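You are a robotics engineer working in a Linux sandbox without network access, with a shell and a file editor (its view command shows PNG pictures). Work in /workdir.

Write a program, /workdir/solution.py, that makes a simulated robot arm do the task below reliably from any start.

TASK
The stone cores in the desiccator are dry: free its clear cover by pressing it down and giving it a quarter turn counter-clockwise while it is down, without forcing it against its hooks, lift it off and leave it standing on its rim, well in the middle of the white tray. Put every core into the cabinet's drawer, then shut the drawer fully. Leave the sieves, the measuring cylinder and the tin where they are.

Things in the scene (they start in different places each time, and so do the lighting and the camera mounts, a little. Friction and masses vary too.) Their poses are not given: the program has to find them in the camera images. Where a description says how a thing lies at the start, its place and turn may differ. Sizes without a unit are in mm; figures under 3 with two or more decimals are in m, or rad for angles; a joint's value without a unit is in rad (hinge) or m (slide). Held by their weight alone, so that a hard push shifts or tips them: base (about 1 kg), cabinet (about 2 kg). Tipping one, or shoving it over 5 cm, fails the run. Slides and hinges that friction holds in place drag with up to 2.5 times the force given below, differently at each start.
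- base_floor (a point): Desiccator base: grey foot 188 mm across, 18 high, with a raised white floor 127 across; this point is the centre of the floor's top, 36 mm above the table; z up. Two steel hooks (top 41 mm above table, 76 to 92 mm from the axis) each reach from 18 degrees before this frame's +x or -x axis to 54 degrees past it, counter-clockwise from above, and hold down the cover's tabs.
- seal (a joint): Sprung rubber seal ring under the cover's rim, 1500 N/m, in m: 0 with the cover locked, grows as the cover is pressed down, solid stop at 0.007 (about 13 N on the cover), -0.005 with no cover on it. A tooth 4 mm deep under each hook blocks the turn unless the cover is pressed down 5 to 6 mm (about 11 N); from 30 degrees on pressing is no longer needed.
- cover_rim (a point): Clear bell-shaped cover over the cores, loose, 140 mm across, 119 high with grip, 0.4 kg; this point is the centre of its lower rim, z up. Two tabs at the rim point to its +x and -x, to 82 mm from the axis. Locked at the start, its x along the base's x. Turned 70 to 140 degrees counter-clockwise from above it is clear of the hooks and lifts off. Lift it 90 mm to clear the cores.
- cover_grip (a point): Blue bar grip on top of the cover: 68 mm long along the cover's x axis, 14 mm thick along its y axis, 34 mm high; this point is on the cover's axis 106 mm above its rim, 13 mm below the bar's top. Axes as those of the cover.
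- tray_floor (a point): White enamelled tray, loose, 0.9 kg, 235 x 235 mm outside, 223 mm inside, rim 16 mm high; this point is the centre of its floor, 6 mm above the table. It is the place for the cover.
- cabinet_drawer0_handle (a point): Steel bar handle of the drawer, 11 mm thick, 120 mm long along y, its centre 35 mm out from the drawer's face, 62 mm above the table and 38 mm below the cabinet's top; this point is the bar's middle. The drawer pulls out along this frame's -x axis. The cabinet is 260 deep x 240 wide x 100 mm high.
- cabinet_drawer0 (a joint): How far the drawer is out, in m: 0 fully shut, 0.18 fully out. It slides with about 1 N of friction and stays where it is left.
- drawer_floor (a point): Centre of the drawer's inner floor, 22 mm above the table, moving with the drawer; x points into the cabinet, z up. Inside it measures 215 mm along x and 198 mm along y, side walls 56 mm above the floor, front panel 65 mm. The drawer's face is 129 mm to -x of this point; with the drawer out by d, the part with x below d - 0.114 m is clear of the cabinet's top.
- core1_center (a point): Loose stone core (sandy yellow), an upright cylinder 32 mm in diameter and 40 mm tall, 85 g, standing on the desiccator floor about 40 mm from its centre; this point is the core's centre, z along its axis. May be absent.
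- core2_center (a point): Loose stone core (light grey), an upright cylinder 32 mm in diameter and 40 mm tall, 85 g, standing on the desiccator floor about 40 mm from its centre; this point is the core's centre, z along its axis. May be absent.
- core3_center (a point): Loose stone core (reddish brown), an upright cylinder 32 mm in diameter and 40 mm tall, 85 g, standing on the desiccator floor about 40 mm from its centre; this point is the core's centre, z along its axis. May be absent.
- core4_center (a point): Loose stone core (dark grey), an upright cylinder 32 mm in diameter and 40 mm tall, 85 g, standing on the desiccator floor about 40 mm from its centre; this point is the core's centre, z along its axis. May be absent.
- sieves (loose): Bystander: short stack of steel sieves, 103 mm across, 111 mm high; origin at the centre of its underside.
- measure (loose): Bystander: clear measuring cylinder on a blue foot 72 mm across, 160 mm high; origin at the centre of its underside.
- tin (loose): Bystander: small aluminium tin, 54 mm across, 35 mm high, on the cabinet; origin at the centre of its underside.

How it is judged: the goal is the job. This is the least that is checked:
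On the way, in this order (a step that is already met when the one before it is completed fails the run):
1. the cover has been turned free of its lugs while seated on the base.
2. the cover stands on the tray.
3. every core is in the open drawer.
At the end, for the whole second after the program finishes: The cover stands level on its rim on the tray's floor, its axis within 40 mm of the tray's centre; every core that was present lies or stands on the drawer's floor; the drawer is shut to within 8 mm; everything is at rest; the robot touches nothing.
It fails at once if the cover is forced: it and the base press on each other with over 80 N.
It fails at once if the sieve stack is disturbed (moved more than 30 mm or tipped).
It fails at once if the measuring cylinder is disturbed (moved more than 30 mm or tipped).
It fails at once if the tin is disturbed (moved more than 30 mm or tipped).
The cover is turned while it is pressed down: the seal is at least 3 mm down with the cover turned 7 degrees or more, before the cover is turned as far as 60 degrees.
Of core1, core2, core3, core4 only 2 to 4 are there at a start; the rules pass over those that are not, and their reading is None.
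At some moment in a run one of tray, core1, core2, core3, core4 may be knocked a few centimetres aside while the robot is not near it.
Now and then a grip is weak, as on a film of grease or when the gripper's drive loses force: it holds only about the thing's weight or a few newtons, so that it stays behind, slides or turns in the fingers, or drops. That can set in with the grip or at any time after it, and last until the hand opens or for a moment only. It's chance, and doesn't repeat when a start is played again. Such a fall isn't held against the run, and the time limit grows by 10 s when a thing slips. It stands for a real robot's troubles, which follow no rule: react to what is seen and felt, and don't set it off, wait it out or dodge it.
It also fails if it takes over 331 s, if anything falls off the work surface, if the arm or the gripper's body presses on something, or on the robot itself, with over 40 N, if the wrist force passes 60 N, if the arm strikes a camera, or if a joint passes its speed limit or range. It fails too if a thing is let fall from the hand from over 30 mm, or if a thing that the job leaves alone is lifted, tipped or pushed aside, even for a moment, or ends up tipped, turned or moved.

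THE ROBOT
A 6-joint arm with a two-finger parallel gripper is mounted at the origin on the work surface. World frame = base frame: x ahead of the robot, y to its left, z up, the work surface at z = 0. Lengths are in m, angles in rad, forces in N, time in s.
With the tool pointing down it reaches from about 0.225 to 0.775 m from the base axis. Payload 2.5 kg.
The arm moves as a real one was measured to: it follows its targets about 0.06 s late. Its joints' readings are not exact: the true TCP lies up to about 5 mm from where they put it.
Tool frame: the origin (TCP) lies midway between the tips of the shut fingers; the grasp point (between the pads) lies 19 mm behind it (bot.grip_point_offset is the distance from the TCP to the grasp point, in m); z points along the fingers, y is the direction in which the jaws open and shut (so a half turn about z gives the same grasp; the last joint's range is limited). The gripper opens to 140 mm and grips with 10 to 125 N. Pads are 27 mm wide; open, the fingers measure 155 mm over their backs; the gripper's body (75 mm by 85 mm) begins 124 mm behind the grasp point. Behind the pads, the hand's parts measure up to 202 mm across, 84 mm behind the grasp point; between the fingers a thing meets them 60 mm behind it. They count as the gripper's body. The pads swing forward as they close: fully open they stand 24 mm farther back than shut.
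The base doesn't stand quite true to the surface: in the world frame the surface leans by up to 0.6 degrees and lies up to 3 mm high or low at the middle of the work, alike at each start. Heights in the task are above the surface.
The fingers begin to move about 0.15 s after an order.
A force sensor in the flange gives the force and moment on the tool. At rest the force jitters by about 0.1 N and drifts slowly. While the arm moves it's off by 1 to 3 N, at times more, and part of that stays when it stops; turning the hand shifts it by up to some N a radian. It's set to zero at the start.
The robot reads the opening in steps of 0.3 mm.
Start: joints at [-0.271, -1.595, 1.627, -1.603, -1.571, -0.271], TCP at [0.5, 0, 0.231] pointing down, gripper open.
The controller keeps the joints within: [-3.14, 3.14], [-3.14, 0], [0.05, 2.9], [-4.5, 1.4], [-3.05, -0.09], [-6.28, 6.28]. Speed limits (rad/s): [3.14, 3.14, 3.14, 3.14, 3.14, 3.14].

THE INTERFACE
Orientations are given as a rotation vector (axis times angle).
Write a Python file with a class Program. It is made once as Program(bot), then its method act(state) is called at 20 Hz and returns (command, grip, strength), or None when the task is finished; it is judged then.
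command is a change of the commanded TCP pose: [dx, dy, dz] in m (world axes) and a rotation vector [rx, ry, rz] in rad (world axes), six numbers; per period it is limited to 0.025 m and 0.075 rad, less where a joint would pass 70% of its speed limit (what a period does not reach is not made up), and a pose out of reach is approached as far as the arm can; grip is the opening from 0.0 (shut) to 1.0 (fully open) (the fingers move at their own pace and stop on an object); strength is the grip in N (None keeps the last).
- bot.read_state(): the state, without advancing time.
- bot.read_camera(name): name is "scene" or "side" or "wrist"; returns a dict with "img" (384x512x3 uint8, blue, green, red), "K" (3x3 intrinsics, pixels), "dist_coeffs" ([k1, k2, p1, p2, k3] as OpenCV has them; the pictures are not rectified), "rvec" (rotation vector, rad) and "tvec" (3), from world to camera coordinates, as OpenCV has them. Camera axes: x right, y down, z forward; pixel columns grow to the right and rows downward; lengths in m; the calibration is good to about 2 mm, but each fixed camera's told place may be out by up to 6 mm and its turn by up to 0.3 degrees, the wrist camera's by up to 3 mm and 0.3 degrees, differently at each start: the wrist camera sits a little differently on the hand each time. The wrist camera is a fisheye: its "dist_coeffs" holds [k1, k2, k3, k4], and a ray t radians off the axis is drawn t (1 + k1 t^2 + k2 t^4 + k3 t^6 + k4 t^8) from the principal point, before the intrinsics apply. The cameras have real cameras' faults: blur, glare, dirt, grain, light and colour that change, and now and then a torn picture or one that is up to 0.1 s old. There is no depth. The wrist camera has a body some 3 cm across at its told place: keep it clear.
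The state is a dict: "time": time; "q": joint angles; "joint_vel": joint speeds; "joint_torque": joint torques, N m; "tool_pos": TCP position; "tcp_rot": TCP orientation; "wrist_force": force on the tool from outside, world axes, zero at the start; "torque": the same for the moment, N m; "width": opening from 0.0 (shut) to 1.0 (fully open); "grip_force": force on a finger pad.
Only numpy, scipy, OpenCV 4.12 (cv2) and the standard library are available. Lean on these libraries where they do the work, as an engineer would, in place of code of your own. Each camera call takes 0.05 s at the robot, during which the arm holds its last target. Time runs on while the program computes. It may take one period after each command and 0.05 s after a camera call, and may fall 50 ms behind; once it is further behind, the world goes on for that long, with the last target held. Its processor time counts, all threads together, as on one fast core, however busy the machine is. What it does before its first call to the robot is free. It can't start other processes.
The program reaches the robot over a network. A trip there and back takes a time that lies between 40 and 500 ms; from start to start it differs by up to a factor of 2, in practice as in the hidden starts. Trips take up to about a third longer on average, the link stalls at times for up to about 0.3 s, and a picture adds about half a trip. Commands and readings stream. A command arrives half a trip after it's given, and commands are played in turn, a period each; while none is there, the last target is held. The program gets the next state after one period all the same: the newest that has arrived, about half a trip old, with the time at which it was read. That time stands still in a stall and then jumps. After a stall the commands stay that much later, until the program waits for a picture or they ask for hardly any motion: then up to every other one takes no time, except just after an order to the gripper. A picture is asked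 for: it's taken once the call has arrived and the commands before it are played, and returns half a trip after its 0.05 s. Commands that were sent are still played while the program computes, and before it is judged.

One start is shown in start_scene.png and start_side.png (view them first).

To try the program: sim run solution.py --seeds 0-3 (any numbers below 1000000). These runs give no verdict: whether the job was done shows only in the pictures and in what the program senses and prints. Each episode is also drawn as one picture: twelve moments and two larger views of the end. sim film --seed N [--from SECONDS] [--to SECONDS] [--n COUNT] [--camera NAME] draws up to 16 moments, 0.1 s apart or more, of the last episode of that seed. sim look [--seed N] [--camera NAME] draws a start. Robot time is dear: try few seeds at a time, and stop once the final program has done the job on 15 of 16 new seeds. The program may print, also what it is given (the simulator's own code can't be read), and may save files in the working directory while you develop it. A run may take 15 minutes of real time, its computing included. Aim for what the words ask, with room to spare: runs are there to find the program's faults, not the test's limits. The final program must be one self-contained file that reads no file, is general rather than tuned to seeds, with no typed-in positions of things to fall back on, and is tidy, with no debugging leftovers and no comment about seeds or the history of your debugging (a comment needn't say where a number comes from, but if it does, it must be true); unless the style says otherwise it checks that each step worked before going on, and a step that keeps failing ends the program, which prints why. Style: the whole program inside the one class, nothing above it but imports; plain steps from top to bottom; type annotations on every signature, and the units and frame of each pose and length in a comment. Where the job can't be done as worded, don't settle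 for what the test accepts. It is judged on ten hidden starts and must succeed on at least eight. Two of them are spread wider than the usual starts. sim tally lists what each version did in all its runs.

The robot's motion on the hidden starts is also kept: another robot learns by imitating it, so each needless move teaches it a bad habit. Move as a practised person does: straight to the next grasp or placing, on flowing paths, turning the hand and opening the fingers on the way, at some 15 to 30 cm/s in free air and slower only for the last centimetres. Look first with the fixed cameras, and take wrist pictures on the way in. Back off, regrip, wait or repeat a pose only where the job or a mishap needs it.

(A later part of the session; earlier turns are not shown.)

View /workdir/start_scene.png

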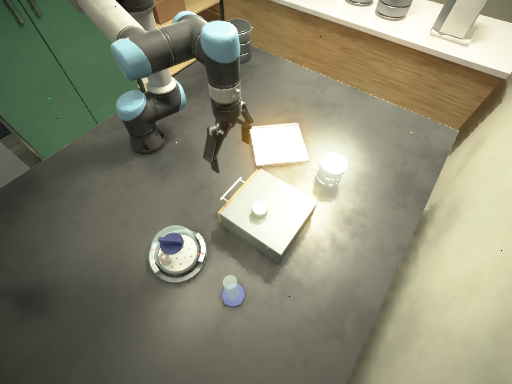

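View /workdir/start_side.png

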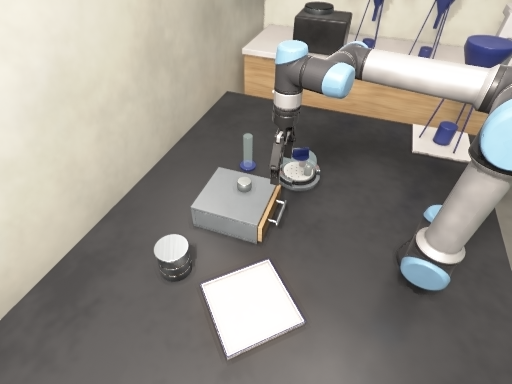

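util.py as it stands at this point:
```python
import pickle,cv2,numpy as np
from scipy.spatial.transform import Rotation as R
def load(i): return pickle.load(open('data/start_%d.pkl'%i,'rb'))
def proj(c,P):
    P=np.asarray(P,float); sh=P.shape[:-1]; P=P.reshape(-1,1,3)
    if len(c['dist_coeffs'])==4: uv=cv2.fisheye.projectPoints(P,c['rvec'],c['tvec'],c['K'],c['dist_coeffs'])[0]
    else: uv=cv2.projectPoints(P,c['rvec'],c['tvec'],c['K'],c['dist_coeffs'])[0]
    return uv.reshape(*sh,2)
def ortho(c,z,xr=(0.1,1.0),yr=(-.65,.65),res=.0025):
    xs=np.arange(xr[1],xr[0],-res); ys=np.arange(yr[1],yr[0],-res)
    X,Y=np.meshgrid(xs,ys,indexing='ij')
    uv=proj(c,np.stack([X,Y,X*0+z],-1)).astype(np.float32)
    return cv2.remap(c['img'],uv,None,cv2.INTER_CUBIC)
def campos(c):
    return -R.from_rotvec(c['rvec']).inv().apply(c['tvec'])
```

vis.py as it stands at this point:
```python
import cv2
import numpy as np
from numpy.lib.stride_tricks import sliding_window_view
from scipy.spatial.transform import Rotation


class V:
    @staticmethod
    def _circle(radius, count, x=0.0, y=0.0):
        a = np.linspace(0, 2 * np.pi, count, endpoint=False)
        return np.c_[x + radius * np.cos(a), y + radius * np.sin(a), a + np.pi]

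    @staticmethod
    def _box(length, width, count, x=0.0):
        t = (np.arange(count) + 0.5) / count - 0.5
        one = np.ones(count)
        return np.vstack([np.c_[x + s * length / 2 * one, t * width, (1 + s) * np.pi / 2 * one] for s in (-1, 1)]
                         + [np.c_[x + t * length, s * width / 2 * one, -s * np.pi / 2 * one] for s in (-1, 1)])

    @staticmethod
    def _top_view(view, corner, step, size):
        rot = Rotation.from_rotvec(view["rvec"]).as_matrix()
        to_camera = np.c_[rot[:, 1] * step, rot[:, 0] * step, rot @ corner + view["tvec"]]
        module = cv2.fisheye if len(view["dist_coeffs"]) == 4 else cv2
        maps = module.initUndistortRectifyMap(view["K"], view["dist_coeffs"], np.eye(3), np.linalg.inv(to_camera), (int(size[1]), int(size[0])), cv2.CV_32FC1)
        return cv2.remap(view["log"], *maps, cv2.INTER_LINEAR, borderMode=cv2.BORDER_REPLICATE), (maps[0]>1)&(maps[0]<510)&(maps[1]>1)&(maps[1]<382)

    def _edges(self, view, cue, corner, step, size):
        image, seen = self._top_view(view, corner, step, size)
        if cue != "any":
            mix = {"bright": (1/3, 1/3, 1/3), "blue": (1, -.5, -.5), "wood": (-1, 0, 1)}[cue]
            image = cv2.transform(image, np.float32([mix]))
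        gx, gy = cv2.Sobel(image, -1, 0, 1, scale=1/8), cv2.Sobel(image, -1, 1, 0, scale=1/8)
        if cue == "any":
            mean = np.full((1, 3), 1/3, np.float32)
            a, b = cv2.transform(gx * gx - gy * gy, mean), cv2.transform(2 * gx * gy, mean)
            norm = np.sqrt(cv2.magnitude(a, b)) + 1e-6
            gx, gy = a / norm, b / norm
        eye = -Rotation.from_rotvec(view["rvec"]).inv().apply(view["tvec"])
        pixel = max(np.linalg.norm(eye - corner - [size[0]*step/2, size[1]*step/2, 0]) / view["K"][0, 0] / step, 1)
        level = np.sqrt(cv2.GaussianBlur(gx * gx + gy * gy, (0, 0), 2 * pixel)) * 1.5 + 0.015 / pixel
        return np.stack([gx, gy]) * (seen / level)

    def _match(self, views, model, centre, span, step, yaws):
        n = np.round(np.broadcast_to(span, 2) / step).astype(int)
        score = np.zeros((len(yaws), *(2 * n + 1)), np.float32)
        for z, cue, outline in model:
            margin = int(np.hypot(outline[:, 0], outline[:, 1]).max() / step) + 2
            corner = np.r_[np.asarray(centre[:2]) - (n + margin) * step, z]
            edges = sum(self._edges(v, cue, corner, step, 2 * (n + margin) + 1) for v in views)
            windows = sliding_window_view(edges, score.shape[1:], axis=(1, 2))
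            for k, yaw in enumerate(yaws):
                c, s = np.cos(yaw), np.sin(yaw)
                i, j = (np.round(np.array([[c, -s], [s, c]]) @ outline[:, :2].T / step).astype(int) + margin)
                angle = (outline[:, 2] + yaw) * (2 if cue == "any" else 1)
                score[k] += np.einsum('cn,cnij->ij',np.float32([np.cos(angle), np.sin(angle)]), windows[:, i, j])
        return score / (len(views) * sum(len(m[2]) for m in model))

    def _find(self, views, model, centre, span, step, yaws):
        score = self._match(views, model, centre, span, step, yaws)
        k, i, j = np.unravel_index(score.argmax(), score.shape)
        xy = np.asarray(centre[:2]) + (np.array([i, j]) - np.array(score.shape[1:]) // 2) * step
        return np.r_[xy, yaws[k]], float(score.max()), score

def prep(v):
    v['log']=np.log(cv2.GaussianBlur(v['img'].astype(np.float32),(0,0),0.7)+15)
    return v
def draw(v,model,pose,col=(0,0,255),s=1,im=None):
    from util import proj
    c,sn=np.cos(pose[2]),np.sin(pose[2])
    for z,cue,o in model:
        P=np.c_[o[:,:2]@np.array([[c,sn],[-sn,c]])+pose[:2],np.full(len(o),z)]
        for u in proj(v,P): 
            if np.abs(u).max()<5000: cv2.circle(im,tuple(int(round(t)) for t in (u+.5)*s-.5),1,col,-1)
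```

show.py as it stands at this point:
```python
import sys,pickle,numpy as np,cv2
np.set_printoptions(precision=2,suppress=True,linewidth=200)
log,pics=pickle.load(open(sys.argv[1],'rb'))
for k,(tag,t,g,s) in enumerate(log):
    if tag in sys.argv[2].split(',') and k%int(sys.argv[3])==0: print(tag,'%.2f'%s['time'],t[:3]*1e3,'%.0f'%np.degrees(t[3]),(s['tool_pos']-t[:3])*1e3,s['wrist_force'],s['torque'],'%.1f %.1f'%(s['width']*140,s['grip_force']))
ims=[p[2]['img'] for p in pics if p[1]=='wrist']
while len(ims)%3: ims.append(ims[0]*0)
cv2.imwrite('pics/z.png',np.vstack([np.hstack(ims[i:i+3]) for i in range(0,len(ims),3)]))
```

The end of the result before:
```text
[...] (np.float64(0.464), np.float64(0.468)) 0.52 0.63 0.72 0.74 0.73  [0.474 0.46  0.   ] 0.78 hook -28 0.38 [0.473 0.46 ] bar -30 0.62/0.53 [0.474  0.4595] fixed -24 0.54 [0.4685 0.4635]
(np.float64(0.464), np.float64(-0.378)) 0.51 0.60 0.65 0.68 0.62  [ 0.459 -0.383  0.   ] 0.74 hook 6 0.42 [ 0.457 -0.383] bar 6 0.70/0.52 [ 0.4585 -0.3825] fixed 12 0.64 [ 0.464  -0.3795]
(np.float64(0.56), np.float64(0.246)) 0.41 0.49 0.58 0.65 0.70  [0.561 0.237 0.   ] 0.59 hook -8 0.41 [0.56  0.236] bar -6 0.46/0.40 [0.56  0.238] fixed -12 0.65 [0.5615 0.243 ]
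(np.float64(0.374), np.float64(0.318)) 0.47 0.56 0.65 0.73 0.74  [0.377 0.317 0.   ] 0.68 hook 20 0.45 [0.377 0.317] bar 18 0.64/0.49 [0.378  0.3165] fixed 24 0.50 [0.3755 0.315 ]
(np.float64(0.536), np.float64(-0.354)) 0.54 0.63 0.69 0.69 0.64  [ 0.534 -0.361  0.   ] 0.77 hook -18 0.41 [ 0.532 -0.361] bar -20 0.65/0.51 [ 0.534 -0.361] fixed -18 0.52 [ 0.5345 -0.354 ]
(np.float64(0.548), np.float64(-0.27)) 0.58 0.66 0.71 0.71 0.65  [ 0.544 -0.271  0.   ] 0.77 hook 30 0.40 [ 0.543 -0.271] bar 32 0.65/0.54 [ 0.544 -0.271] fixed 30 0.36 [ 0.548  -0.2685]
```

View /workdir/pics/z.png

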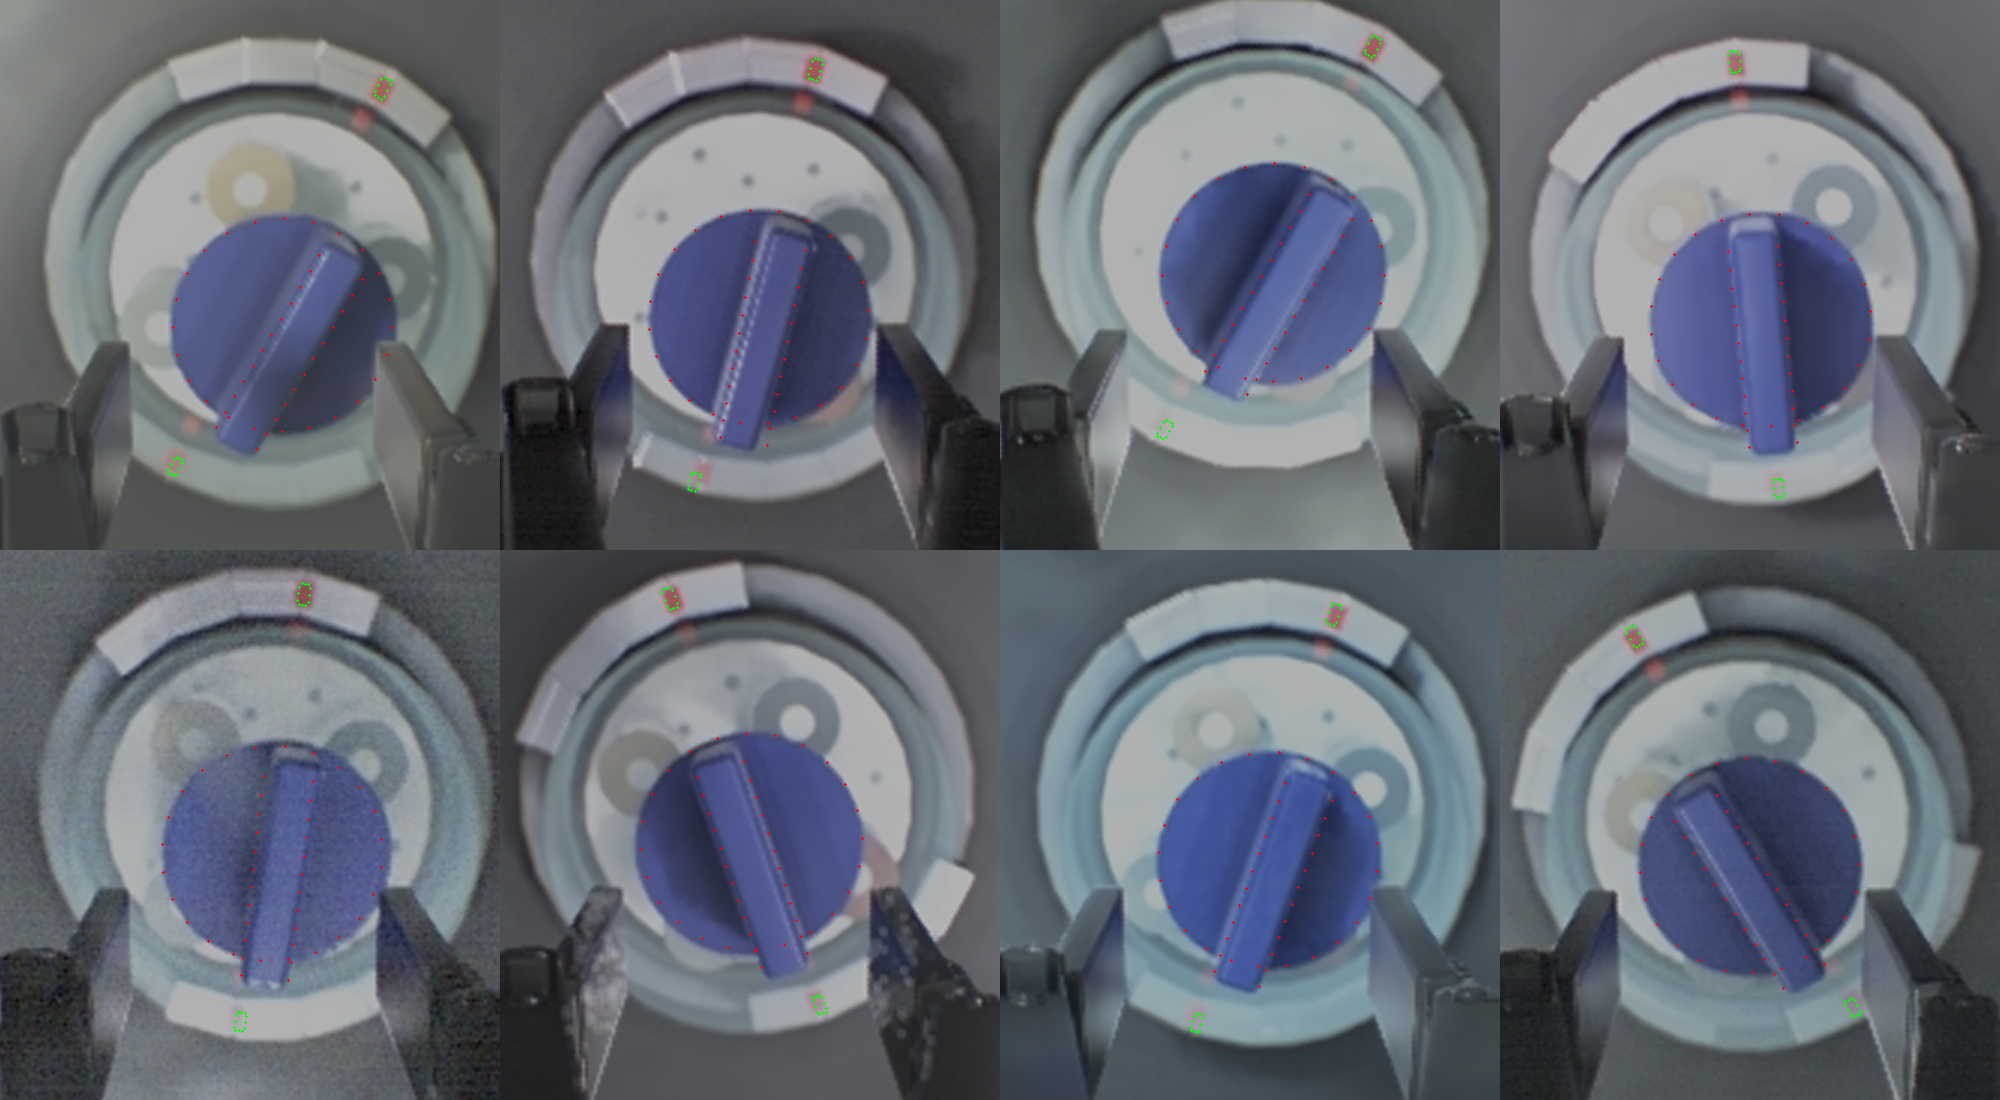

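```bash
cd /workdir; cat > solution.py <<'E'
from collections.abc import Generator, Sequence
from typing import Any

import cv2
import numpy as np
from numpy.lib.stride_tricks import sliding_window_view
from scipy.spatial.transform import Rotation


class Program:
    """Unlocks the desiccator, stands its cover on the tray and shuts the cores in the drawer.

    Unless a comment says otherwise, lengths are in m, angles in rad and forces in N. A pose is
    [x, y, z, yaw] in the world frame; the hand always points down and its yaw is that of the
    tool's x axis. Steps are generators that yield one commanded TCP pose per period.
    """

    Steps = Generator[np.ndarray, None, Any]
    View = dict[str, Any]
    # Layers of (height above the thing's frame, cue, rows of [x, y, direction of the inward normal]).
    Model = list[tuple[float, str, np.ndarray]]

    PERIOD = 0.05  # s
    SPEED = 0.27  # m/s, in free air
    TURN_RATE = 1.15  # rad/s
    TRIES = 5
    STROKE = 0.14  # m, the gripper's full opening

    # Heights above the work surface, m.
    FLOOR = 0.036  # desiccator's floor
    DISC = 0.114  # blue disc under the grip of the locked cover
    TRAY_FLOOR = 0.006
    DRAWER_FLOOR = 0.022
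    HANDLE = 0.062

    DISC_ABOVE_RIM = 0.085  # m, cover frame
    SKEW = np.radians(45)  # of the jaws to the grip bar before they flick it round
    QUARTER = np.radians(93)  # turn of the cover on its base
    SHUT_HANDLE = -0.0505  # m, x of the shut drawer's handle in the cabinet frame
    PULL = 0.155  # m, how far the drawer is opened
    CORE_RADIUS = 0.016  # m

    # Weights of log blue, green and red that make each cue; the cue "any" takes every colour edge.
    CUES = {"bright": (1 / 3, 1 / 3, 1 / 3), "blue": (1, -0.5, -0.5), "wood": (-1, 0, 1), "red": (-0.5, -0.5, 1)}

    def __init__(self, bot: Any) -> None:
        cv2.setNumThreads(1)
        self.bot = bot
        self.state = bot.read_state()
        self.pose = self._measured_pose()  # commanded TCP pose
        self.opening = self.STROKE  # m, commanded
        self.strength = 20.0  # N
        self.touches: list[np.ndarray] = []  # world points where the work surface was found by touch
        self.steps = self._job()

    def act(self, state: dict[str, Any]) -> tuple[list[float], float, float] | None:
        self.state = state
        try:
            target = next(self.steps)
        except StopIteration:
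            return None
        except RuntimeError as reason:
            print(f"Stopped: {reason}")
            return None
        dx, dy, dz, turn = target - self.pose
        self.pose = target.copy()
        return [dx, dy, dz, 0.0, 0.0, turn], self.opening / self.STROKE, self.strength

    # ------------------------------------------------------------------ the job

    def _job(self) -> Steps:
        self._survey()
        yield from self._cover_to_tray()
        yield from self._open_drawer()
        yield from self._cores_to_drawer()
        yield from self._shut_drawer()
        print("Done.")

    def _survey(self) -> None:
        """Finds everything from the start pose."""
        desiccator = [(self.DISC, "blue", self._circle(0.036, 16)), (self.FLOOR, "bright", self._circle(0.0635, 16)),
                      (0.018, "bright", self._circle(0.094, 16))]
        cabinet = [(0.1, "any", self._box(0.26, 0.24, 6) + [0.13, 0, 0]),
                   (0.087, "wood", self._sides(0.02, 0.235, 6) + [-0.012, 0, 0])]
        middle, span = np.array([0.5, 0.0, 0.0]), (0.36, 0.72)  # m, world: the arm's working area
        for _ in range(self.TRIES):
            views = [self._picture("scene"), self._picture("side")]
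            self.base, base_score = self._find(views, desiccator, middle, span, 0.005)
            self.tray, tray_score = self._find(views, self._tray_model(6), middle, span, 0.006, np.radians(np.arange(0, 90, 6)))
            # The cabinet frame lies on the work surface, under the middle of the top's front edge.
            self.cabinet, cabinet_score = self._find(views, cabinet, middle, span, 0.006, np.radians(np.arange(-60, 61, 4)))
            if min(base_score, tray_score, cabinet_score) > 0.3:
                break
        else:
            raise RuntimeError("the desiccator, the tray or the cabinet is not to be seen")
        self.cover, _ = self._find(views, self._grip_model(5), self.base + [0, 0, self.DISC, 0], 0.009, 0.0015,
                                   np.radians(np.arange(-90, 90, 6)))  # frame on top of the blue disc
        measure, _ = self._find(views, [(0.006, "blue", self._circle(0.036, 16)), (0.16, "bright", self._circle(0.017, 8))],
                                middle + [0.1, 0, 0], span, 0.005)
        sieves, _ = self._find(views, [(0.111, "any", self._circle(0.0515, 24))], middle + [0.1, 0, 0], span, 0.005)
        self.posts = np.array([[*measure[:2], 0.02], [*sieves[:2], 0.052]])  # tall bystanders: world x, y and radius
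        self.handle = self._see_handle(self._picture("wrist"))
        self.locked = True

    # ------------------------------------------------------------------ the cover

    def _cover_to_tray(self) -> Steps:
        for _ in range(self.TRIES):
            if (yield from self._grip_cover()) and (yield from self._carry_cover()):
                return
        raise RuntimeError("the cover could not be brought to the tray")

    def _grip_cover(self) -> Steps:
        """Takes the cover by its grip, unlocking it if need be. Returns whether it is held and free."""
        self.opening = 0.056
        hover = self._facing(self.cover + [0, 0, 0.065, self.SKEW * self.locked])
        yield from self._move(self._route(hover, 0.18))
        view = yield from self._look()
        cover, score = self._find([view], self._grip_model(12)[:1], self.cover, 0.025, 0.001)
        if score < 0.35:
            yield from self._relocate_cover(self.cover)
            return False
        self.cover, _ = self._find([view], self._grip_model(12), cover, 0.002, 0.0005, np.radians(np.arange(-90, 90, 2)))
        turned = self.QUARTER
        if np.linalg.norm(self.cover[:3] - self.base[:3] - [0, 0, self.DISC]) < 0.02:
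            turned = self._see_turn(view, self.cover)
        self.locked = not self._is_free(turned)
        if self.locked:
            return (yield from self._unlock(turned))
        grasp = self._facing(self.cover + [0, 0, 0.012, 0])
        yield from self._move([grasp + [0, 0, 0.03, 0], grasp], last_speed=0.1)
        return (yield from self._close(20.0)) > 0.007

    def _unlock(self, turned: float) -> Steps:
        """Presses the cover down and turns it free. Returns whether that worked.

        Under the full press the rubber seal holds the cover harder than the table holds the base,
        so a steady turn only spins the whole desiccator. The fingertips therefore press on the disc
        with the jaws askew to the bar: closing them flicks the tabs past the teeth faster than the
        base can follow. The rest of the turn is made under a light press, which lets the seal slide.
        """
        if turned < np.radians(8):
            self.cover[3] -= turned  # still locked: the hooks show its yaw better than the bar does
            turned = 0.0
        start = self._facing(self.cover + [0, 0, 0.006, self.SKEW])
        yield from self._move([start + [0, 0, 0.035, 0], start], last_speed=0.12)
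        top = yield from self._press()
        if top is None:
            return False
        swing = 0.003  # m, by which the pads swing forward as they close on the bar
        self.touches = [np.r_[start[:2], top + swing - self.DISC]]
        self.opening, self.strength = 0.0, 60.0
        rest = max(self.QUARTER - turned - np.radians(24), 0.0)  # the flick itself gains the 24 degrees
        ticks = np.arange(int(rest / 0.065) + 10)
        yaws = self.pose[3] + np.minimum(rest, 0.065 * np.clip(ticks - 1, 0, None))
        heights = np.interp(ticks, [1, 4, 6, 9], [self.pose[2], self.pose[2] + 0.002, self.pose[2] + 0.002, top + swing - 0.0016])
        for z, yaw in zip(heights, yaws):
            yield np.r_[start[:2], z, yaw]
        for _ in range(3):
            view = yield from self._look()
            self.cover[3] = self.pose[3]
            self.disc_seen = self._disc_ahead(view)
            turned = self._see_turn(view, self.cover)
            if self._width() > 0.018 or turned < np.radians(30):
                break
            if self._is_free(turned):
                self.locked = False
                return True
            yield from self._move([self.pose + [0, 0, 0, self.QUARTER - turned]])
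        self.opening = 0.056
        yield from self._hold(6)
        return False

    def _press(self) -> Steps:
        """Presses the cover some 4 mm down. Returns the TCP's z at first touch, or None if the seal was not felt."""
        stiffness, preload = 1500.0, 3.5  # N/m of the seal; N at which the cover leaves its hooks
        depth, sag = 0.0042, 0.0008  # m; the arm itself gives way by `sag` under the press
        free, tops = [self.state["wrist_force"][2]], []
        lowest = self.pose[2] - 0.022
        for _ in range(80):
            z, push = self.state["tool_pos"][2], self.state["wrist_force"][2] - np.median(free[-6:])
            if push > 2.8:
                tops.append(z + (push - preload) / stiffness)
            else:
                free.append(self.state["wrist_force"][2])
                tops.clear()
            goal = (np.median(tops) if tops else z) - depth - sag
            if push > 25 or goal < lowest:
                return None
            if len(tops) > 5 and abs(goal - self.pose[2]) < 0.0002:
                return np.median(tops)
            yield self.pose + [0, 0, np.clip(goal - self.pose[2], -0.001, 0.0005 if tops else 0.0), 0]
        return None

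    def _carry_cover(self) -> Steps:
        """Lifts the held cover off and stands it on the tray. Returns whether it stands in the middle."""
        self.strength = 20.0
        height = self.TRAY_FLOOR + self.DISC_ABOVE_RIM  # of the disc once the cover stands on the tray
        yaw = self._facing(self.cabinet + [0, 0, 0, np.pi / 2])[3]  # as the handle will need it
        hover = np.r_[self.tray[:2], height + 0.06, self.pose[3] + 0.7 * (yaw - self.pose[3])]
        lift = self.pose + [0, 0, 0.09, 0]
        if (yield from self._move([lift, *self._route(hover, self.DISC + 0.095, 0.1, lift)], least=0.005)):
            view = yield from self._look()
            self._see_tray(view)
            slid = np.clip(3.3 * (self._disc_ahead(view) - self.disc_seen), 0.0, 0.035)  # m, down in the fingers
            above = np.r_[self.tray[:2], height + self._surface(self.tray) + 0.009 + 1.2 * slid, self.pose[3]]
            held = yield from self._move([above + [0, 0, 0.02, 0], above], last_speed=0.08, least=0.005)
            if held and (yield from self._feel(np.array([0, 0, -1.0]), 0.025 + 1.2 * slid, 0.0022)) and self._width() > 0.005:
                if slid < 0.004:
                    self.touches.append(self.pose[:3] - [0, 0, height])
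                self.opening = 0.04
                yield from self._hold(2)
                view = yield from self._look()
                self.cover, score = self._find([view], self._grip_model(12)[:1], np.r_[self.pose[:2], height, 0], 0.03, 0.001)
                self.cover[3] = self.pose[3]
                self._see_tray(view)
                if score > 0.3 and np.linalg.norm(self.cover[:2] - self.tray[:2]) < 0.02:
                    return True
        yield from self._relocate_cover(self._measured_pose())
        return False

    def _relocate_cover(self, near: np.ndarray) -> Steps:
        """Finds the cover, which has left the hand or is not where it was expected, around the pose `near`."""
        self.opening = 0.056
        yield from self._move([np.r_[self.pose[:2], max(self.pose[2], 0.2), self.pose[3]]])
        views = [(yield from self._look()), self._picture("scene"), self._picture("side")]
        found = [self._find(views, self._grip_model(6)[:1], np.r_[near[:2], z], 0.25, 0.003) for z in np.arange(0.085, 0.165, 0.01)]
        cover, _ = max(found, key=self._score)
        found = [self._find(views, self._grip_model(6), cover + [0, 0, dz, 0], 0.009, 0.0015, np.radians(np.arange(-90, 90, 6)))
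                 for dz in (-0.004, 0.0, 0.004)]
        self.cover, score = max(found, key=self._score)
        if score < 0.2:
            raise RuntimeError("the cover is not to be seen standing anywhere near")
        self.handle = None  # a falling cover may have struck it

    # ------------------------------------------------------------------ the drawer

    def _open_drawer(self) -> Steps:
        for _ in range(self.TRIES):
            if self.handle is None:
                yield from self._look_at_drawer()
                continue
            self.opening = 0.036
            grasp = self._facing(self.handle + [0, 0, self.HANDLE - 0.012 + self._surface(self.handle), np.pi / 2])
            yield from self._move([*self._route(grasp + [0, 0, 0.055, 0], 0.145), grasp], last_speed=0.13)
            if (yield from self._close(12.0)) > 0.005:
                pulled = self._in_cabinet(self.SHUT_HANDLE - self.PULL, 0.0)
                yield from self._move([np.r_[pulled[:2], grasp[2:]]], speed=0.17, least=0.004)
                yield from self._hold(2)
                if 0.005 < self._width() < 0.015:
                    self.handle = pulled
                    self.opening = 0.036
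                    yield from self._hold(3)
                    return
            self.opening = 0.036
            yield from self._hold(5)
            self.handle = None
        raise RuntimeError("the drawer could not be opened")

    def _shut_drawer(self) -> Steps:
        """Pushes the handle home with the edges of the fingers."""
        inward = np.array([np.cos(self.cabinet[3]), np.sin(self.cabinet[3]), 0.0])
        reach = 0.019  # m, from the TCP to the middle of a handle that the pads' edges touch
        for _ in range(self.TRIES):
            if self.handle is not None:
                height = self.HANDLE - 0.01 + self._surface(self.handle)
                start = self._facing(self.handle + np.r_[-(reach + 0.02) * inward[:2], height, 0])
                home = np.r_[self._in_cabinet(self.SHUT_HANDLE - reach - 0.005, 0.0)[:2], start[2:]]
                yield from self._move([*self._route(start + [0, 0, 0.05, 0], 0.115), start, home], last_speed=0.15)
                yield from self._feel(inward, 0.011, 0.0025)
            yield from self._look_at_drawer()
            if self.handle is not None and (self.handle - self.cabinet)[:3] @ inward > self.SHUT_HANDLE - 0.004:
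                return
        raise RuntimeError("the drawer could not be shut")

    def _look_at_drawer(self) -> Steps:
        """Rises in front of the cabinet and finds the handle."""
        spot = self._facing(self._in_cabinet(-0.1, 0.0) + [0, 0, 0.13, 0])
        near = np.linalg.norm(spot[:2] - self.pose[:2]) < 0.06
        yield from self._move([spot] if near else self._route(spot, 0.145))
        self.handle = self._see_handle((yield from self._look()))

    # ------------------------------------------------------------------ the cores

    def _cores_to_drawer(self) -> Steps:
        stored: list[np.ndarray] = []  # world poses of the cores in the drawer
        cores: list[np.ndarray] = []  # and of those still to be fetched
        for _ in range(4 + self.TRIES):
            cores = yield from self._look_at_cores(cores)
            if not cores:
                raise RuntimeError("no core is to be seen")
            core, grasp = self._choose_core(cores)
            yield from self._move([grasp + [0, 0, 0.045, 0], grasp], last_speed=0.12)
            cores = [other for other in cores if other is not core]
            if (yield from self._close(20.0)) > 0.024:
                yield from self._store_core(grasp[2] - core[2], stored)
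            if not cores:
                return
        raise RuntimeError("the cores could not be brought to the drawer")

    def _look_at_cores(self, cores: list[np.ndarray]) -> Steps:
        """Goes over the next core, held back so far that the fingers hide none of the others."""
        self.opening = 0.054
        spot = self._choose_core(cores)[1] if cores else np.r_[self.base[:3], self.pose[3]]
        ahead = np.array([np.cos(spot[3]), np.sin(spot[3])])
        back = max((spot[:2] - self.base[:2]) @ ahead + 0.04, 0.0)
        yield from self._move(self._route(np.r_[spot[:2] - back * ahead, 0.13, spot[3]], 0.125))
        view = yield from self._look()
        self.base, _ = self._find([view], [(self.FLOOR, "bright", self._circle(0.0635, 40))], self.base, 0.03, 0.001)
        return self._see_cores(view, self.base + [0, 0, self.FLOOR + self._surface(self.base), 0], 0.06)

    def _choose_core(self, cores: list[np.ndarray]) -> tuple[np.ndarray, np.ndarray]:
        """Returns the core and the TCP pose for it that take the least turning and leave the fingers room."""
        options = []
        for core in cores:
            for turn in np.radians(np.arange(-90, 90, 5)):
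                grasp = core + [0, 0, 0.012, 0]
                grasp[3] = self.pose[3] + turn
                room = [0.01]
                for other in cores:
                    if other is not core:
                        x, y = np.abs(self._local(grasp, other[:2]))
                        room.append(np.hypot(max(x - 0.0135, 0), max(y - 0.04, 0)) - self.CORE_RADIUS)
                for post in self.posts:
                    x, y = np.abs(self._local(grasp, post[:2]))
                    room.append(np.hypot(max(x - 0.025, 0), max(y - 0.08, 0)) - post[2])
                options.append(((core, grasp), 1000 * min(room) - abs(turn)))
        return max(options, key=self._score)[0]

    def _store_core(self, grip_height: float, stored: list[np.ndarray]) -> Steps:
        """Sets the held core, gripped `grip_height` above its foot, down in the drawer. Returns whether it did."""
        floor = self._in_cabinet(0.1135 - self.PULL, 0.0)  # middle of the open drawer's floor
        side = np.sign(self._local(self.cabinet, self.pose[:2])[1])
        slots = [self._in_cabinet(0.1135 - self.PULL + x, side * y) for y in (-0.035, 0.035, 0.0) for x in (-0.015, -0.065)]
        slot = self._facing(self._free_slot(slots, stored))
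        look = np.r_[self._in_cabinet(self._local(self.cabinet, slot[:2])[0], side * 0.09)[:2], 0.135, slot[3]]
        if not (yield from self._move(self._route(look, 0.135, 0.03), least=0.015)):
            return False
        view = yield from self._look()
        seen = self._see_cores(view, floor + [0, 0, self.DRAWER_FLOOR + self._surface(floor), 0], 0.1)
        slot = self._facing(self._free_slot(slots, stored + seen))
        slot[2] = self.DRAWER_FLOOR + self._surface(slot) + grip_height + 0.004
        if not (yield from self._move([slot + [0, 0, 0.07, 0], slot + [0, 0, 0.02, 0], slot], last_speed=0.08, least=0.015)):
            return False
        if (yield from self._feel(np.array([0, 0, -1.0]), 0.012, 0.0013)):
            self.touches.append(self.pose[:3] - [0, 0, self.DRAWER_FLOOR + grip_height])
        self.opening = 0.054
        yield from self._hold(3)
        stored.append(slot)
        return True

    @staticmethod
    def _free_slot(slots: list[np.ndarray], cores: list[np.ndarray]) -> np.ndarray:
        """The first slot with room for the fingers, or else the roomiest."""
        room = [min([0.046] + [np.linalg.norm(core[:2] - slot[:2]) for core in cores]) for slot in slots]
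        return slots[int(np.argmax(room))]

    # ------------------------------------------------------------------ moving and feeling

    def _route(self, goal: np.ndarray, height: float, radius: float = 0.0, start: np.ndarray | None = None) -> list[np.ndarray]:
        """Way points that arch up to z = `height` and bend round the cabinet and the tall bystanders by `radius`."""
        start = self.pose if start is None else start
        t = np.linspace(0, 1, 9)[:, None]
        outward = np.array([-np.cos(self.cabinet[3]), -np.sin(self.cabinet[3]), 0, 0])
        for bulge in np.arange(0, 0.25, 0.01):
            points = start + t * (goal - start) + 4 * t * (1 - t) * bulge * outward
            from_box = np.abs(self._local(self.cabinet, points[:, :2]) - [0.13, 0]) - [0.13, 0.12]
            gaps = np.c_[np.linalg.norm(np.maximum(from_box, 0), axis=1),
                         np.linalg.norm(points[:, None, :2] - self.posts[:, :2], axis=2) - self.posts[:, 2] - 0.03]
            if np.all(gaps >= np.minimum(radius, np.minimum(gaps[0], gaps[-1])) - 0.003):
                break
        points[0, 2] = max(start[2], height - 0.025)
        points[1:-1, 2] = np.maximum(points[1:-1, 2], height)
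        points[-1, 2] = max(goal[2], height - 0.025)
        return [*points, goal]

    def _move(self, points: Sequence[np.ndarray], speed: float = SPEED, last_speed: float = SPEED, least: float = -1.0) -> Steps:
        """Flows through the poses; the last leg is capped at `last_speed` (m/s).

        Brakes and returns False if the opening falls below `least`: what was held is gone.
        """
        points = np.array([self.pose, *points])
        legs = np.diff(points, axis=0)
        speeds = np.r_[np.full(len(legs) - 1, speed), min(speed, last_speed)]
        times = np.r_[0, np.cumsum(np.maximum(np.linalg.norm(legs[:, :3], axis=1) / speeds, np.abs(legs[:, 3]) / self.TURN_RATE) + 1e-6)]
        window = np.hanning(11)[1:-1]
        ticks = np.arange(2 - len(window), np.ceil(times[-1] / self.PERIOD) + len(window)) * self.PERIOD
        path = np.array([np.convolve(np.interp(ticks, times, column), window / window.sum(), "valid") for column in points.T]).T
        for target in path:
            if self._width() < least:
                step = target - self.pose
                for share in (0.8, 0.6, 0.4, 0.2):
                    yield self.pose + share * step
                return False
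            yield target
        return True

    def _feel(self, direction: np.ndarray, reach: float, lead: float) -> Steps:
        """Creeps along the world `direction` for up to `reach` until it meets resistance. Returns whether it did.

        The command never leads the last reading by more than `lead`, which bounds the force however late the link is.
        """
        start = self.pose[:3] @ direction
        for _ in range(200):
            at = self.state["tool_pos"] @ direction
            if self._force() @ direction < self.resting_force @ direction - 3.8:
                yield self.pose + np.r_[direction * (min(at, self.pose[:3] @ direction) - self.pose[:3] @ direction), 0]
                return True
            if at > start + reach:
                break
            yield self.pose + np.r_[direction * np.clip(at + lead - self.pose[:3] @ direction, 0, lead / 4), 0]
        return False

    def _close(self, strength: float) -> Steps:
        """Closes the fingers and returns the opening they stop at."""
        self.opening, self.strength = 0.0, strength
        yield from self._hold(4)
        for _ in range(30):
            if self.state["grip_force"] > 0.5 * strength or self._width() < 0.003:
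                break
            yield self.pose
        return self._width()

    def _hold(self, periods: int) -> Steps:
        for _ in range(periods):
            yield self.pose

    def _look(self) -> Steps:
        """Takes a wrist picture at rest, and notes the force that is felt there."""
        yield from self._hold(2)
        view = self._picture("wrist")
        self.resting_force = self._force()
        return view

    def _force(self) -> np.ndarray:
        """World force on the fingertips. Its level part comes from the moment, which is the steadier reading."""
        lever = 0.235  # m, from the sensor to the pads
        moment = self.state["torque"]
        return np.array([-moment[1] / lever, moment[0] / lever, self.state["wrist_force"][2]])

    def _width(self) -> float:
        return self.state["width"] * self.STROKE

    def _measured_pose(self) -> np.ndarray:
        x_axis = Rotation.from_rotvec(self.state["tcp_rot"]).apply([1, 0, 0])
        return np.r_[self.state["tool_pos"], np.arctan2(x_axis[1], x_axis[0])]

    def _surface(self, pose: np.ndarray) -> float:
        """World z of the work surface under `pose`, weighted from the touches so far."""
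        if not self.touches:
            return 0.0
        touches = np.array(self.touches)
        weights = 1 / (np.linalg.norm(touches[:, :2] - pose[:2], axis=1) + 0.01) ** 2
        return float(np.average(touches[:, 2], weights=weights))

    def _facing(self, pose: np.ndarray) -> np.ndarray:
        """The same grasp, given the half turns that bring it nearest the hand's yaw within the last joint's range."""
        yaw = self.pose[3] + self._wrap(pose[3] - self.pose[3])
        return np.r_[pose[:3], yaw - np.pi * np.sign(yaw) * (abs(yaw) > 3.6)]

    def _in_cabinet(self, x: float, y: float) -> np.ndarray:
        """World pose of the point (x, y) of the cabinet frame."""
        return self.cabinet + np.r_[Rotation.from_euler("z", self.cabinet[3]).apply([x, y, 0]), 0]

    @staticmethod
    def _local(frame: np.ndarray, points: np.ndarray) -> np.ndarray:
        """World x, y `points` in the frame of the pose `frame`."""
        c, s = np.cos(frame[3]), np.sin(frame[3])
        return (points - frame[:2]) @ np.array([[c, -s], [s, c]])

    @staticmethod
    def _wrap(angle: float) -> float:
        """The angle, give or take half turns, that lies within a quarter turn of zero."""
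        return (angle + np.pi / 2) % np.pi - np.pi / 2

    @staticmethod
    def _is_free(turned: float) -> bool:
        return np.radians(80) <= turned <= np.radians(130)

    @staticmethod
    def _score(found: tuple[Any, float]) -> float:
        return found[1]

    # ------------------------------------------------------------------ seeing the things

    def _see_turn(self, view: View, cover: np.ndarray) -> float:
        """How far the cover is turned on its base, counter-clockwise, from the red marks and the hooks' ends."""
        marks = np.vstack([self._box(0.008, 0.004, 3) + [x, 0, 0] for x in (-0.084, 0.084)])
        ends = np.array([[r * np.cos(a), r * np.sin(a), a + np.pi / 2]
                         for a in np.radians([-18, 54, 162, 234]) for r in (0.08, 0.084, 0.088)])
        turns = np.radians(np.arange(-20, 160, 1.5))
        base, _ = self._find([view], [(0.041, "red", marks), (0.041, "any", ends)], np.r_[cover[:2], self._surface(cover)],
                             0.004, 0.001, cover[3] - turns)
        self.base = np.r_[base[:2], 0, base[3]]
        return cover[3] - base[3]

    def _disc_ahead(self, view: View) -> float:
        """Where the held cover's disc appears along the tool's x axis; it moves ahead as the cover slides down."""
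        disc, _ = self._find([view], self._grip_model(12)[:1], self.pose, 0.014, 0.0005)
        return self._local(self.pose, disc[:2])[0]

    def _see_tray(self, view: View) -> None:
        tray, score = self._find([view], self._tray_model(10), self.tray, 0.1, 0.003, np.radians(np.arange(0, 90, 3)))
        if score > 0.25:
            self.tray = tray

    def _see_handle(self, view: View) -> np.ndarray | None:
        """Refines the cabinet's pose. Returns the handle's, at z = 0, or None if either is not clearly seen."""
        top = np.vstack([self._sides(0.0, 0.24, 24)[:24], self._box(0.12, 0.24, 10)[20:] + [0.06, 0, 0]])
        front = [(0.087, "wood", self._box(0.0155, 0.235, 16)[:32] + [0.0428, 0, 0]),
                 (self.HANDLE, "bright", self._sides(0.009, 0.11, 12))]
        level = np.r_[self.cabinet[:2], self._surface(self.cabinet)]
        cabinet, score = self._find([view], [(0.1, "bright", top)], level, 0.02, 0.001,
                                    self.cabinet[3] + np.radians(np.arange(-4, 4.1, 0.4)))
        if score < 0.3:
            return None
        self.cabinet = cabinet * [1, 1, 0, 1]
        scores = self._match([view], front, np.r_[self._in_cabinet(-0.14, 0.0)[:2], level[2]], (0.11, 0.11), 0.001, [cabinet[3]])[0]
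        outs = np.arange(-0.006, 0.19, 0.001)
        cells = np.array([(self._in_cabinet(self.SHUT_HANDLE - out, 0.0) - self._in_cabinet(-0.14, 0.0))[:2] for out in outs])
        along = scores[tuple(np.round(cells.T / 0.001).astype(int) + 110)]
        return self._in_cabinet(self.SHUT_HANDLE - outs[along.argmax()], 0.0) if along.max() > 0.3 else None

    def _see_cores(self, view: View, around: np.ndarray, span: float) -> list[np.ndarray]:
        """Poses of the feet of the cores that stand at the height of `around`, within `span` of it."""
        model = [(0.04, "any", self._circle(self.CORE_RADIUS, 24)), (0.04, "bright", self._circle(0.006, 8))]
        scores = self._match([view], model, around, span, 0.001, [0.0])[0]
        cores = []
        while scores.max() > 0.4 and len(cores) < 4:
            cell = np.unravel_index(scores.argmax(), scores.shape)
            cores.append(np.r_[around[:2] + (np.array(cell) - len(scores) // 2) * 0.001, around[2], 0.0])
            cv2.circle(scores, (int(cell[1]), int(cell[0])), 28, 0.0, -1)
        return cores

    def _grip_model(self, count: int) -> Model:
        """The blue disc and the bar on it, in a frame on top of the disc."""
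        return [(0.0, "blue", self._circle(0.035, 3 * count)), (0.032, "any", self._box(0.064, 0.014, count)[2 * count:]),
                (0.028, "blue", self._sides(0.068, 0.012, 3))]

    def _tray_model(self, count: int) -> Model:
        return [(0.012, "bright", self._box(0.228, 0.228, count))]

    # ------------------------------------------------------------------ matching outlines

    @staticmethod
    def _circle(radius: float, count: int) -> np.ndarray:
        angles = np.linspace(0, 2 * np.pi, count, endpoint=False)
        return np.c_[radius * np.cos(angles), radius * np.sin(angles), angles + np.pi]

    @staticmethod
    def _sides(length: float, width: float, count: int) -> np.ndarray:
        """The -x side, then the +x side, of a centred rectangle that is `length` along x and `width` along y."""
        along = ((np.arange(count) + 0.5) / count - 0.5) * width
        return np.array([[side * length / 2, y, (1 + side) * np.pi / 2] for side in (-1, 1) for y in along])

    def _box(self, length: float, width: float, count: int) -> np.ndarray:
        """A centred rectangle: its two x sides, then its two y sides."""
        y, x, normal = self._sides(width, length, count).T
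        return np.vstack([self._sides(length, width, count), np.c_[x, y, np.pi / 2 - normal]])

    def _picture(self, name: str) -> View:
        view = dict(self.bot.read_camera(name))
        self.state = self.bot.read_state()
        view["log"] = np.log(cv2.GaussianBlur(view["img"].astype(np.float32), (0, 0), 0.7) + 15)
        return view

    def _edges(self, view: View, cue: str, corner: np.ndarray, step: float, size: np.ndarray) -> np.ndarray:
        """Contrast-normalised edge vectors on a level grid that starts at the world point `corner`.

        Rows run along x and columns along y. For the cue "any" the vectors' angles are doubled,
        so that an edge counts alike whichever side is the brighter.
        """
        rotation = Rotation.from_rotvec(view["rvec"]).as_matrix()
        to_camera = np.c_[rotation[:, 1] * step, rotation[:, 0] * step, rotation @ corner + view["tvec"]]
        lens = cv2.fisheye if len(view["dist_coeffs"]) == 4 else cv2
        u, v = lens.initUndistortRectifyMap(view["K"], view["dist_coeffs"], np.eye(3), np.linalg.inv(to_camera),
                                            (int(size[1]), int(size[0])), cv2.CV_32FC1)
        image = cv2.remap(view["log"], u, v, cv2.INTER_LINEAR, borderMode=cv2.BORDER_REPLICATE)
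        if cue != "any":
            image = cv2.transform(image, np.float32([self.CUES[cue]]))
        gx, gy = cv2.Sobel(image, -1, 0, 1, scale=1 / 8), cv2.Sobel(image, -1, 1, 0, scale=1 / 8)
        if cue == "any":
            mean = np.float32([self.CUES["bright"]])
            gx, gy = cv2.transform(gx * gx - gy * gy, mean), cv2.transform(2 * gx * gy, mean)
            root = np.sqrt(cv2.magnitude(gx, gy)) + 1e-6
            gx, gy = gx / root, gy / root
        distance = np.linalg.norm(to_camera @ [size[1] / 2, size[0] / 2, 1])
        pixel = max(distance / view["K"][0, 0] / step, 1.0)  # in grid cells
        contrast = 1.5 * np.sqrt(cv2.GaussianBlur(gx * gx + gy * gy, (0, 0), 2 * pixel)) + 0.015 / pixel
        rows, columns = view["log"].shape[:2]
        return np.stack([gx, gy]) * ((u > 1) & (u < columns - 2) & (v > 1) & (v < rows - 2)) / contrast

    def _match(self, views: list[View], model: Model, centre: np.ndarray, span: float | tuple[float, float],
               step: float, yaws: Sequence[float]) -> np.ndarray:
        """Scores, up to about 1, of the model at each yaw and each x, y within `span` of the world point `centre`."""
        half = np.round(np.broadcast_to(span, 2) / step).astype(int)
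        scores = np.zeros((len(yaws), *(2 * half + 1)), np.float32)
        for height, cue, outline in model:
            margin = int(np.hypot(outline[:, 0], outline[:, 1]).max() / step) + 2
            corner = np.r_[centre[:2] - (half + margin) * step, centre[2] + height]
            edges = sum(self._edges(view, cue, corner, step, 2 * (half + margin) + 1) for view in views)
            shifted = sliding_window_view(edges.astype(np.float32), scores.shape[1:], axis=(1, 2))
            for k, yaw in enumerate(yaws):
                rows, columns = np.round(self._local(np.array([0, 0, 0, -yaw]), outline[:, :2]).T / step).astype(int) + margin
                normals = (outline[:, 2] + yaw) * (2 if cue == "any" else 1)
                scores[k] += np.einsum("cn,cnij->ij", np.float32([np.cos(normals), np.sin(normals)]), shifted[:, rows, columns])
        return scores / (len(views) * sum(len(outline) for _, _, outline in model))

    def _find(self, views: list[View], model: Model, centre: np.ndarray, span: float | tuple[float, float],
              step: float, yaws: Sequence[float] = (0.0,)) -> tuple[np.ndarray, float]:
        """The world pose at which the model matches best, at the height of `centre`, and its score."""
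        scores = self._match(views, model, centre, span, step, yaws)
        k, *cell = np.unravel_index(scores.argmax(), scores.shape)
        offset = (np.array(cell) - np.array(scores.shape[1:]) // 2) * step
        return np.r_[centre[:2] + offset, centre[2], yaws[k]], float(scores.max())
E
cat > devtail.py <<'E'

import pickle, time, sys, os
_P = Program
class Program(_P):
    def __init__(s, bot):
        s.log=[]; s.pics=[]; s.finds=[]; s.ev=[]; s.name='data/run_%d.pkl'%time.time_ns(); s.last=None
        print(s.name)
        super().__init__(bot)
    def tag(s):
        g=s.steps; n=[]
        while g is not None and hasattr(g,'gi_code'):
            n.append(g.gi_code.co_name.strip('_')); g=g.gi_yieldfrom
        return '/'.join(n[1:])
    def save(s):
        pickle.dump(dict(log=s.log,pics=s.pics,finds=s.finds,touches=s.touches,ev=s.ev),open(s.name,'wb'))
    def act(s, st):
        try: r=super().act(st)
        except Exception:
            s.save(); raise
        s.log.append((s.tag(),s.pose.copy(),s.opening,st))
        if r is not None: r=s.hook(r,st)
        if r is None or np.linalg.norm(st['wrist_force'])>35 or len(s.log)%200==0: s.save()
        return r
    def hook(s,r,st): return r
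    def _picture(s,n):
        v=super()._picture(n); s.pics.append((n,sys._getframe(2 if sys._getframe(1).f_code.co_name=='_look' else 1).f_code.co_name,{k:x for k,x in v.items() if k!='log'},s.pose.copy(),s.state)); return v
    def _find(s,views,model,*a,**k):
        r=super()._find(views,model,*a,**k); s.finds.append((len(s.pics)-1,sys._getframe(1).f_code.co_name,model,r[0].copy(),r[1])); return r
    def _see_turn(s,*a):
        r=super()._see_turn(*a); s.ev.append((s.state['time'],'turn %.0f'%np.degrees(r))); return r
    def _see_cores(s,*a):
        r=super()._see_cores(*a); s.ev.append((s.state['time'],'cores %d'%len(r)))
        for c in r: s.finds.append((len(s.pics)-1,'core',[(.04,'any',s._circle(.016,24))] if np.isnan(c[3]) or c[3]==0 else [(.016,'any',s._box(.04,.032,6))],np.nan_to_num(c),1))
        return r
    def _see_handle(s,*a):
        r=super()._see_handle(*a); s.ev.append((s.state['time'],'out %s'%(None if r is None else '%.1f'%(1e3*(s.SHUT_HANDLE-s._local(s.cabinet,r[:2])[0]))))); return r
E
cat > go.sh <<'E'
#!/bin/bash
# usage: go.sh seeds [extra tail]
cat solution.py devtail.py $2 > dev.py
sim run dev.py --seeds $1 > go.log
python3 - <<'P'
import re,os
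t=open('go.log').read()
for s,n in re.findall(r'seed (\d+):.*?(data/run_\d+.pkl)',t,re.S):
    if os.path.exists(n): os.rename(n,'data/r%s.pkl'%s)
print('\n'.join(l for l in t.split('\n') if 'data/run' not in l and 'printed:' not in l).replace('(forces smoothed over 0.04 s; joint_speed as a share of its limit)',''))
P
E
chmod +x go.sh
cat > rep.py <<'E'
import sys,pickle,numpy as np,cv2,itertools
from util import proj
np.set_printoptions(precision=1,suppress=True,linewidth=220)
d=pickle.load(open('data/r%s.pkl'%sys.argv[1],'rb')); mode=sys.argv[2] if len(sys.argv)>2 else ''
print('EV',' | '.join('%.1f %s'%e for e in d['ev'])); print('touch',[tuple((t*1e3).round(1).tolist()) for t in d['touches']])
print('scores',' '.join('%s:%.2f'%(f[1][1:],f[4]) for f in d['finds'] if f[1]!='core'))
if 't' in mode:
  for tag,g in itertools.groupby(d['log'],lambda r:r[0]):
    g=list(g); F=np.array([r[3]['wrist_force'] for r in g]); M=np.array([r[3]['torque'] for r in g])
    print('%5.2f %3d %-58s'%(g[0][3]['time'],len(g),tag),g[-1][1][:3]*1e3,'%4.0f Fz %.1f..%.1f lat %.1f w %.1f'%(np.degrees(g[-1][1][3]),F[:,2].min(),F[:,2].max(),np.hypot(M[:,0],M[:,1]).max()/.235,g[-1][3]['width']*140))
if len(sys.argv)>4:
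  for tag,t,g,s in d['log']:
    if float(sys.argv[3])<=s['time']<=float(sys.argv[4]): print(tag[-22:],'%.2f'%s['time'],t[:3]*1e3,'%.0f'%np.degrees(t[3]),s['tool_pos']*1e3,s['wrist_force'],s['torque']*10,'%.1f %.1f'%(s['width']*140,s['grip_force']))
ims=[]
for k,(n,who,v,pose,st) in enumerate(d['pics']):
    im=v['img'].copy()
    for kk,name,model,p,sc in d['finds']:
        if kk!=k: continue
        c,s=np.cos(p[3]),np.sin(p[3])
        for z,cue,o in model:
            for u in proj(v,np.c_[o[:,:2]@np.array([[c,s],[-s,c]])+p[:2],np.full(len(o),z+p[2])]):
                if np.abs(u).max()<2000: cv2.circle(im,tuple(int(round(t)) for t in u),1,(0,255,0) if name=='core' else (0,0,255),-1)
    cv2.putText(im,'%d %.1f %s'%(k,st['time'],who),(3,375),0,.5,(0,255,255)); ims.append(im)
while len(ims)%4: ims.append(ims[0]*0)
cv2.imwrite('pics/z.png',np.vstack([np.hstack(ims[i:i+4]) for i in range(0,len(ims),4)]))
E
./go.sh 1-2; python3 rep.py 2; python3 rep.py 1 t
```

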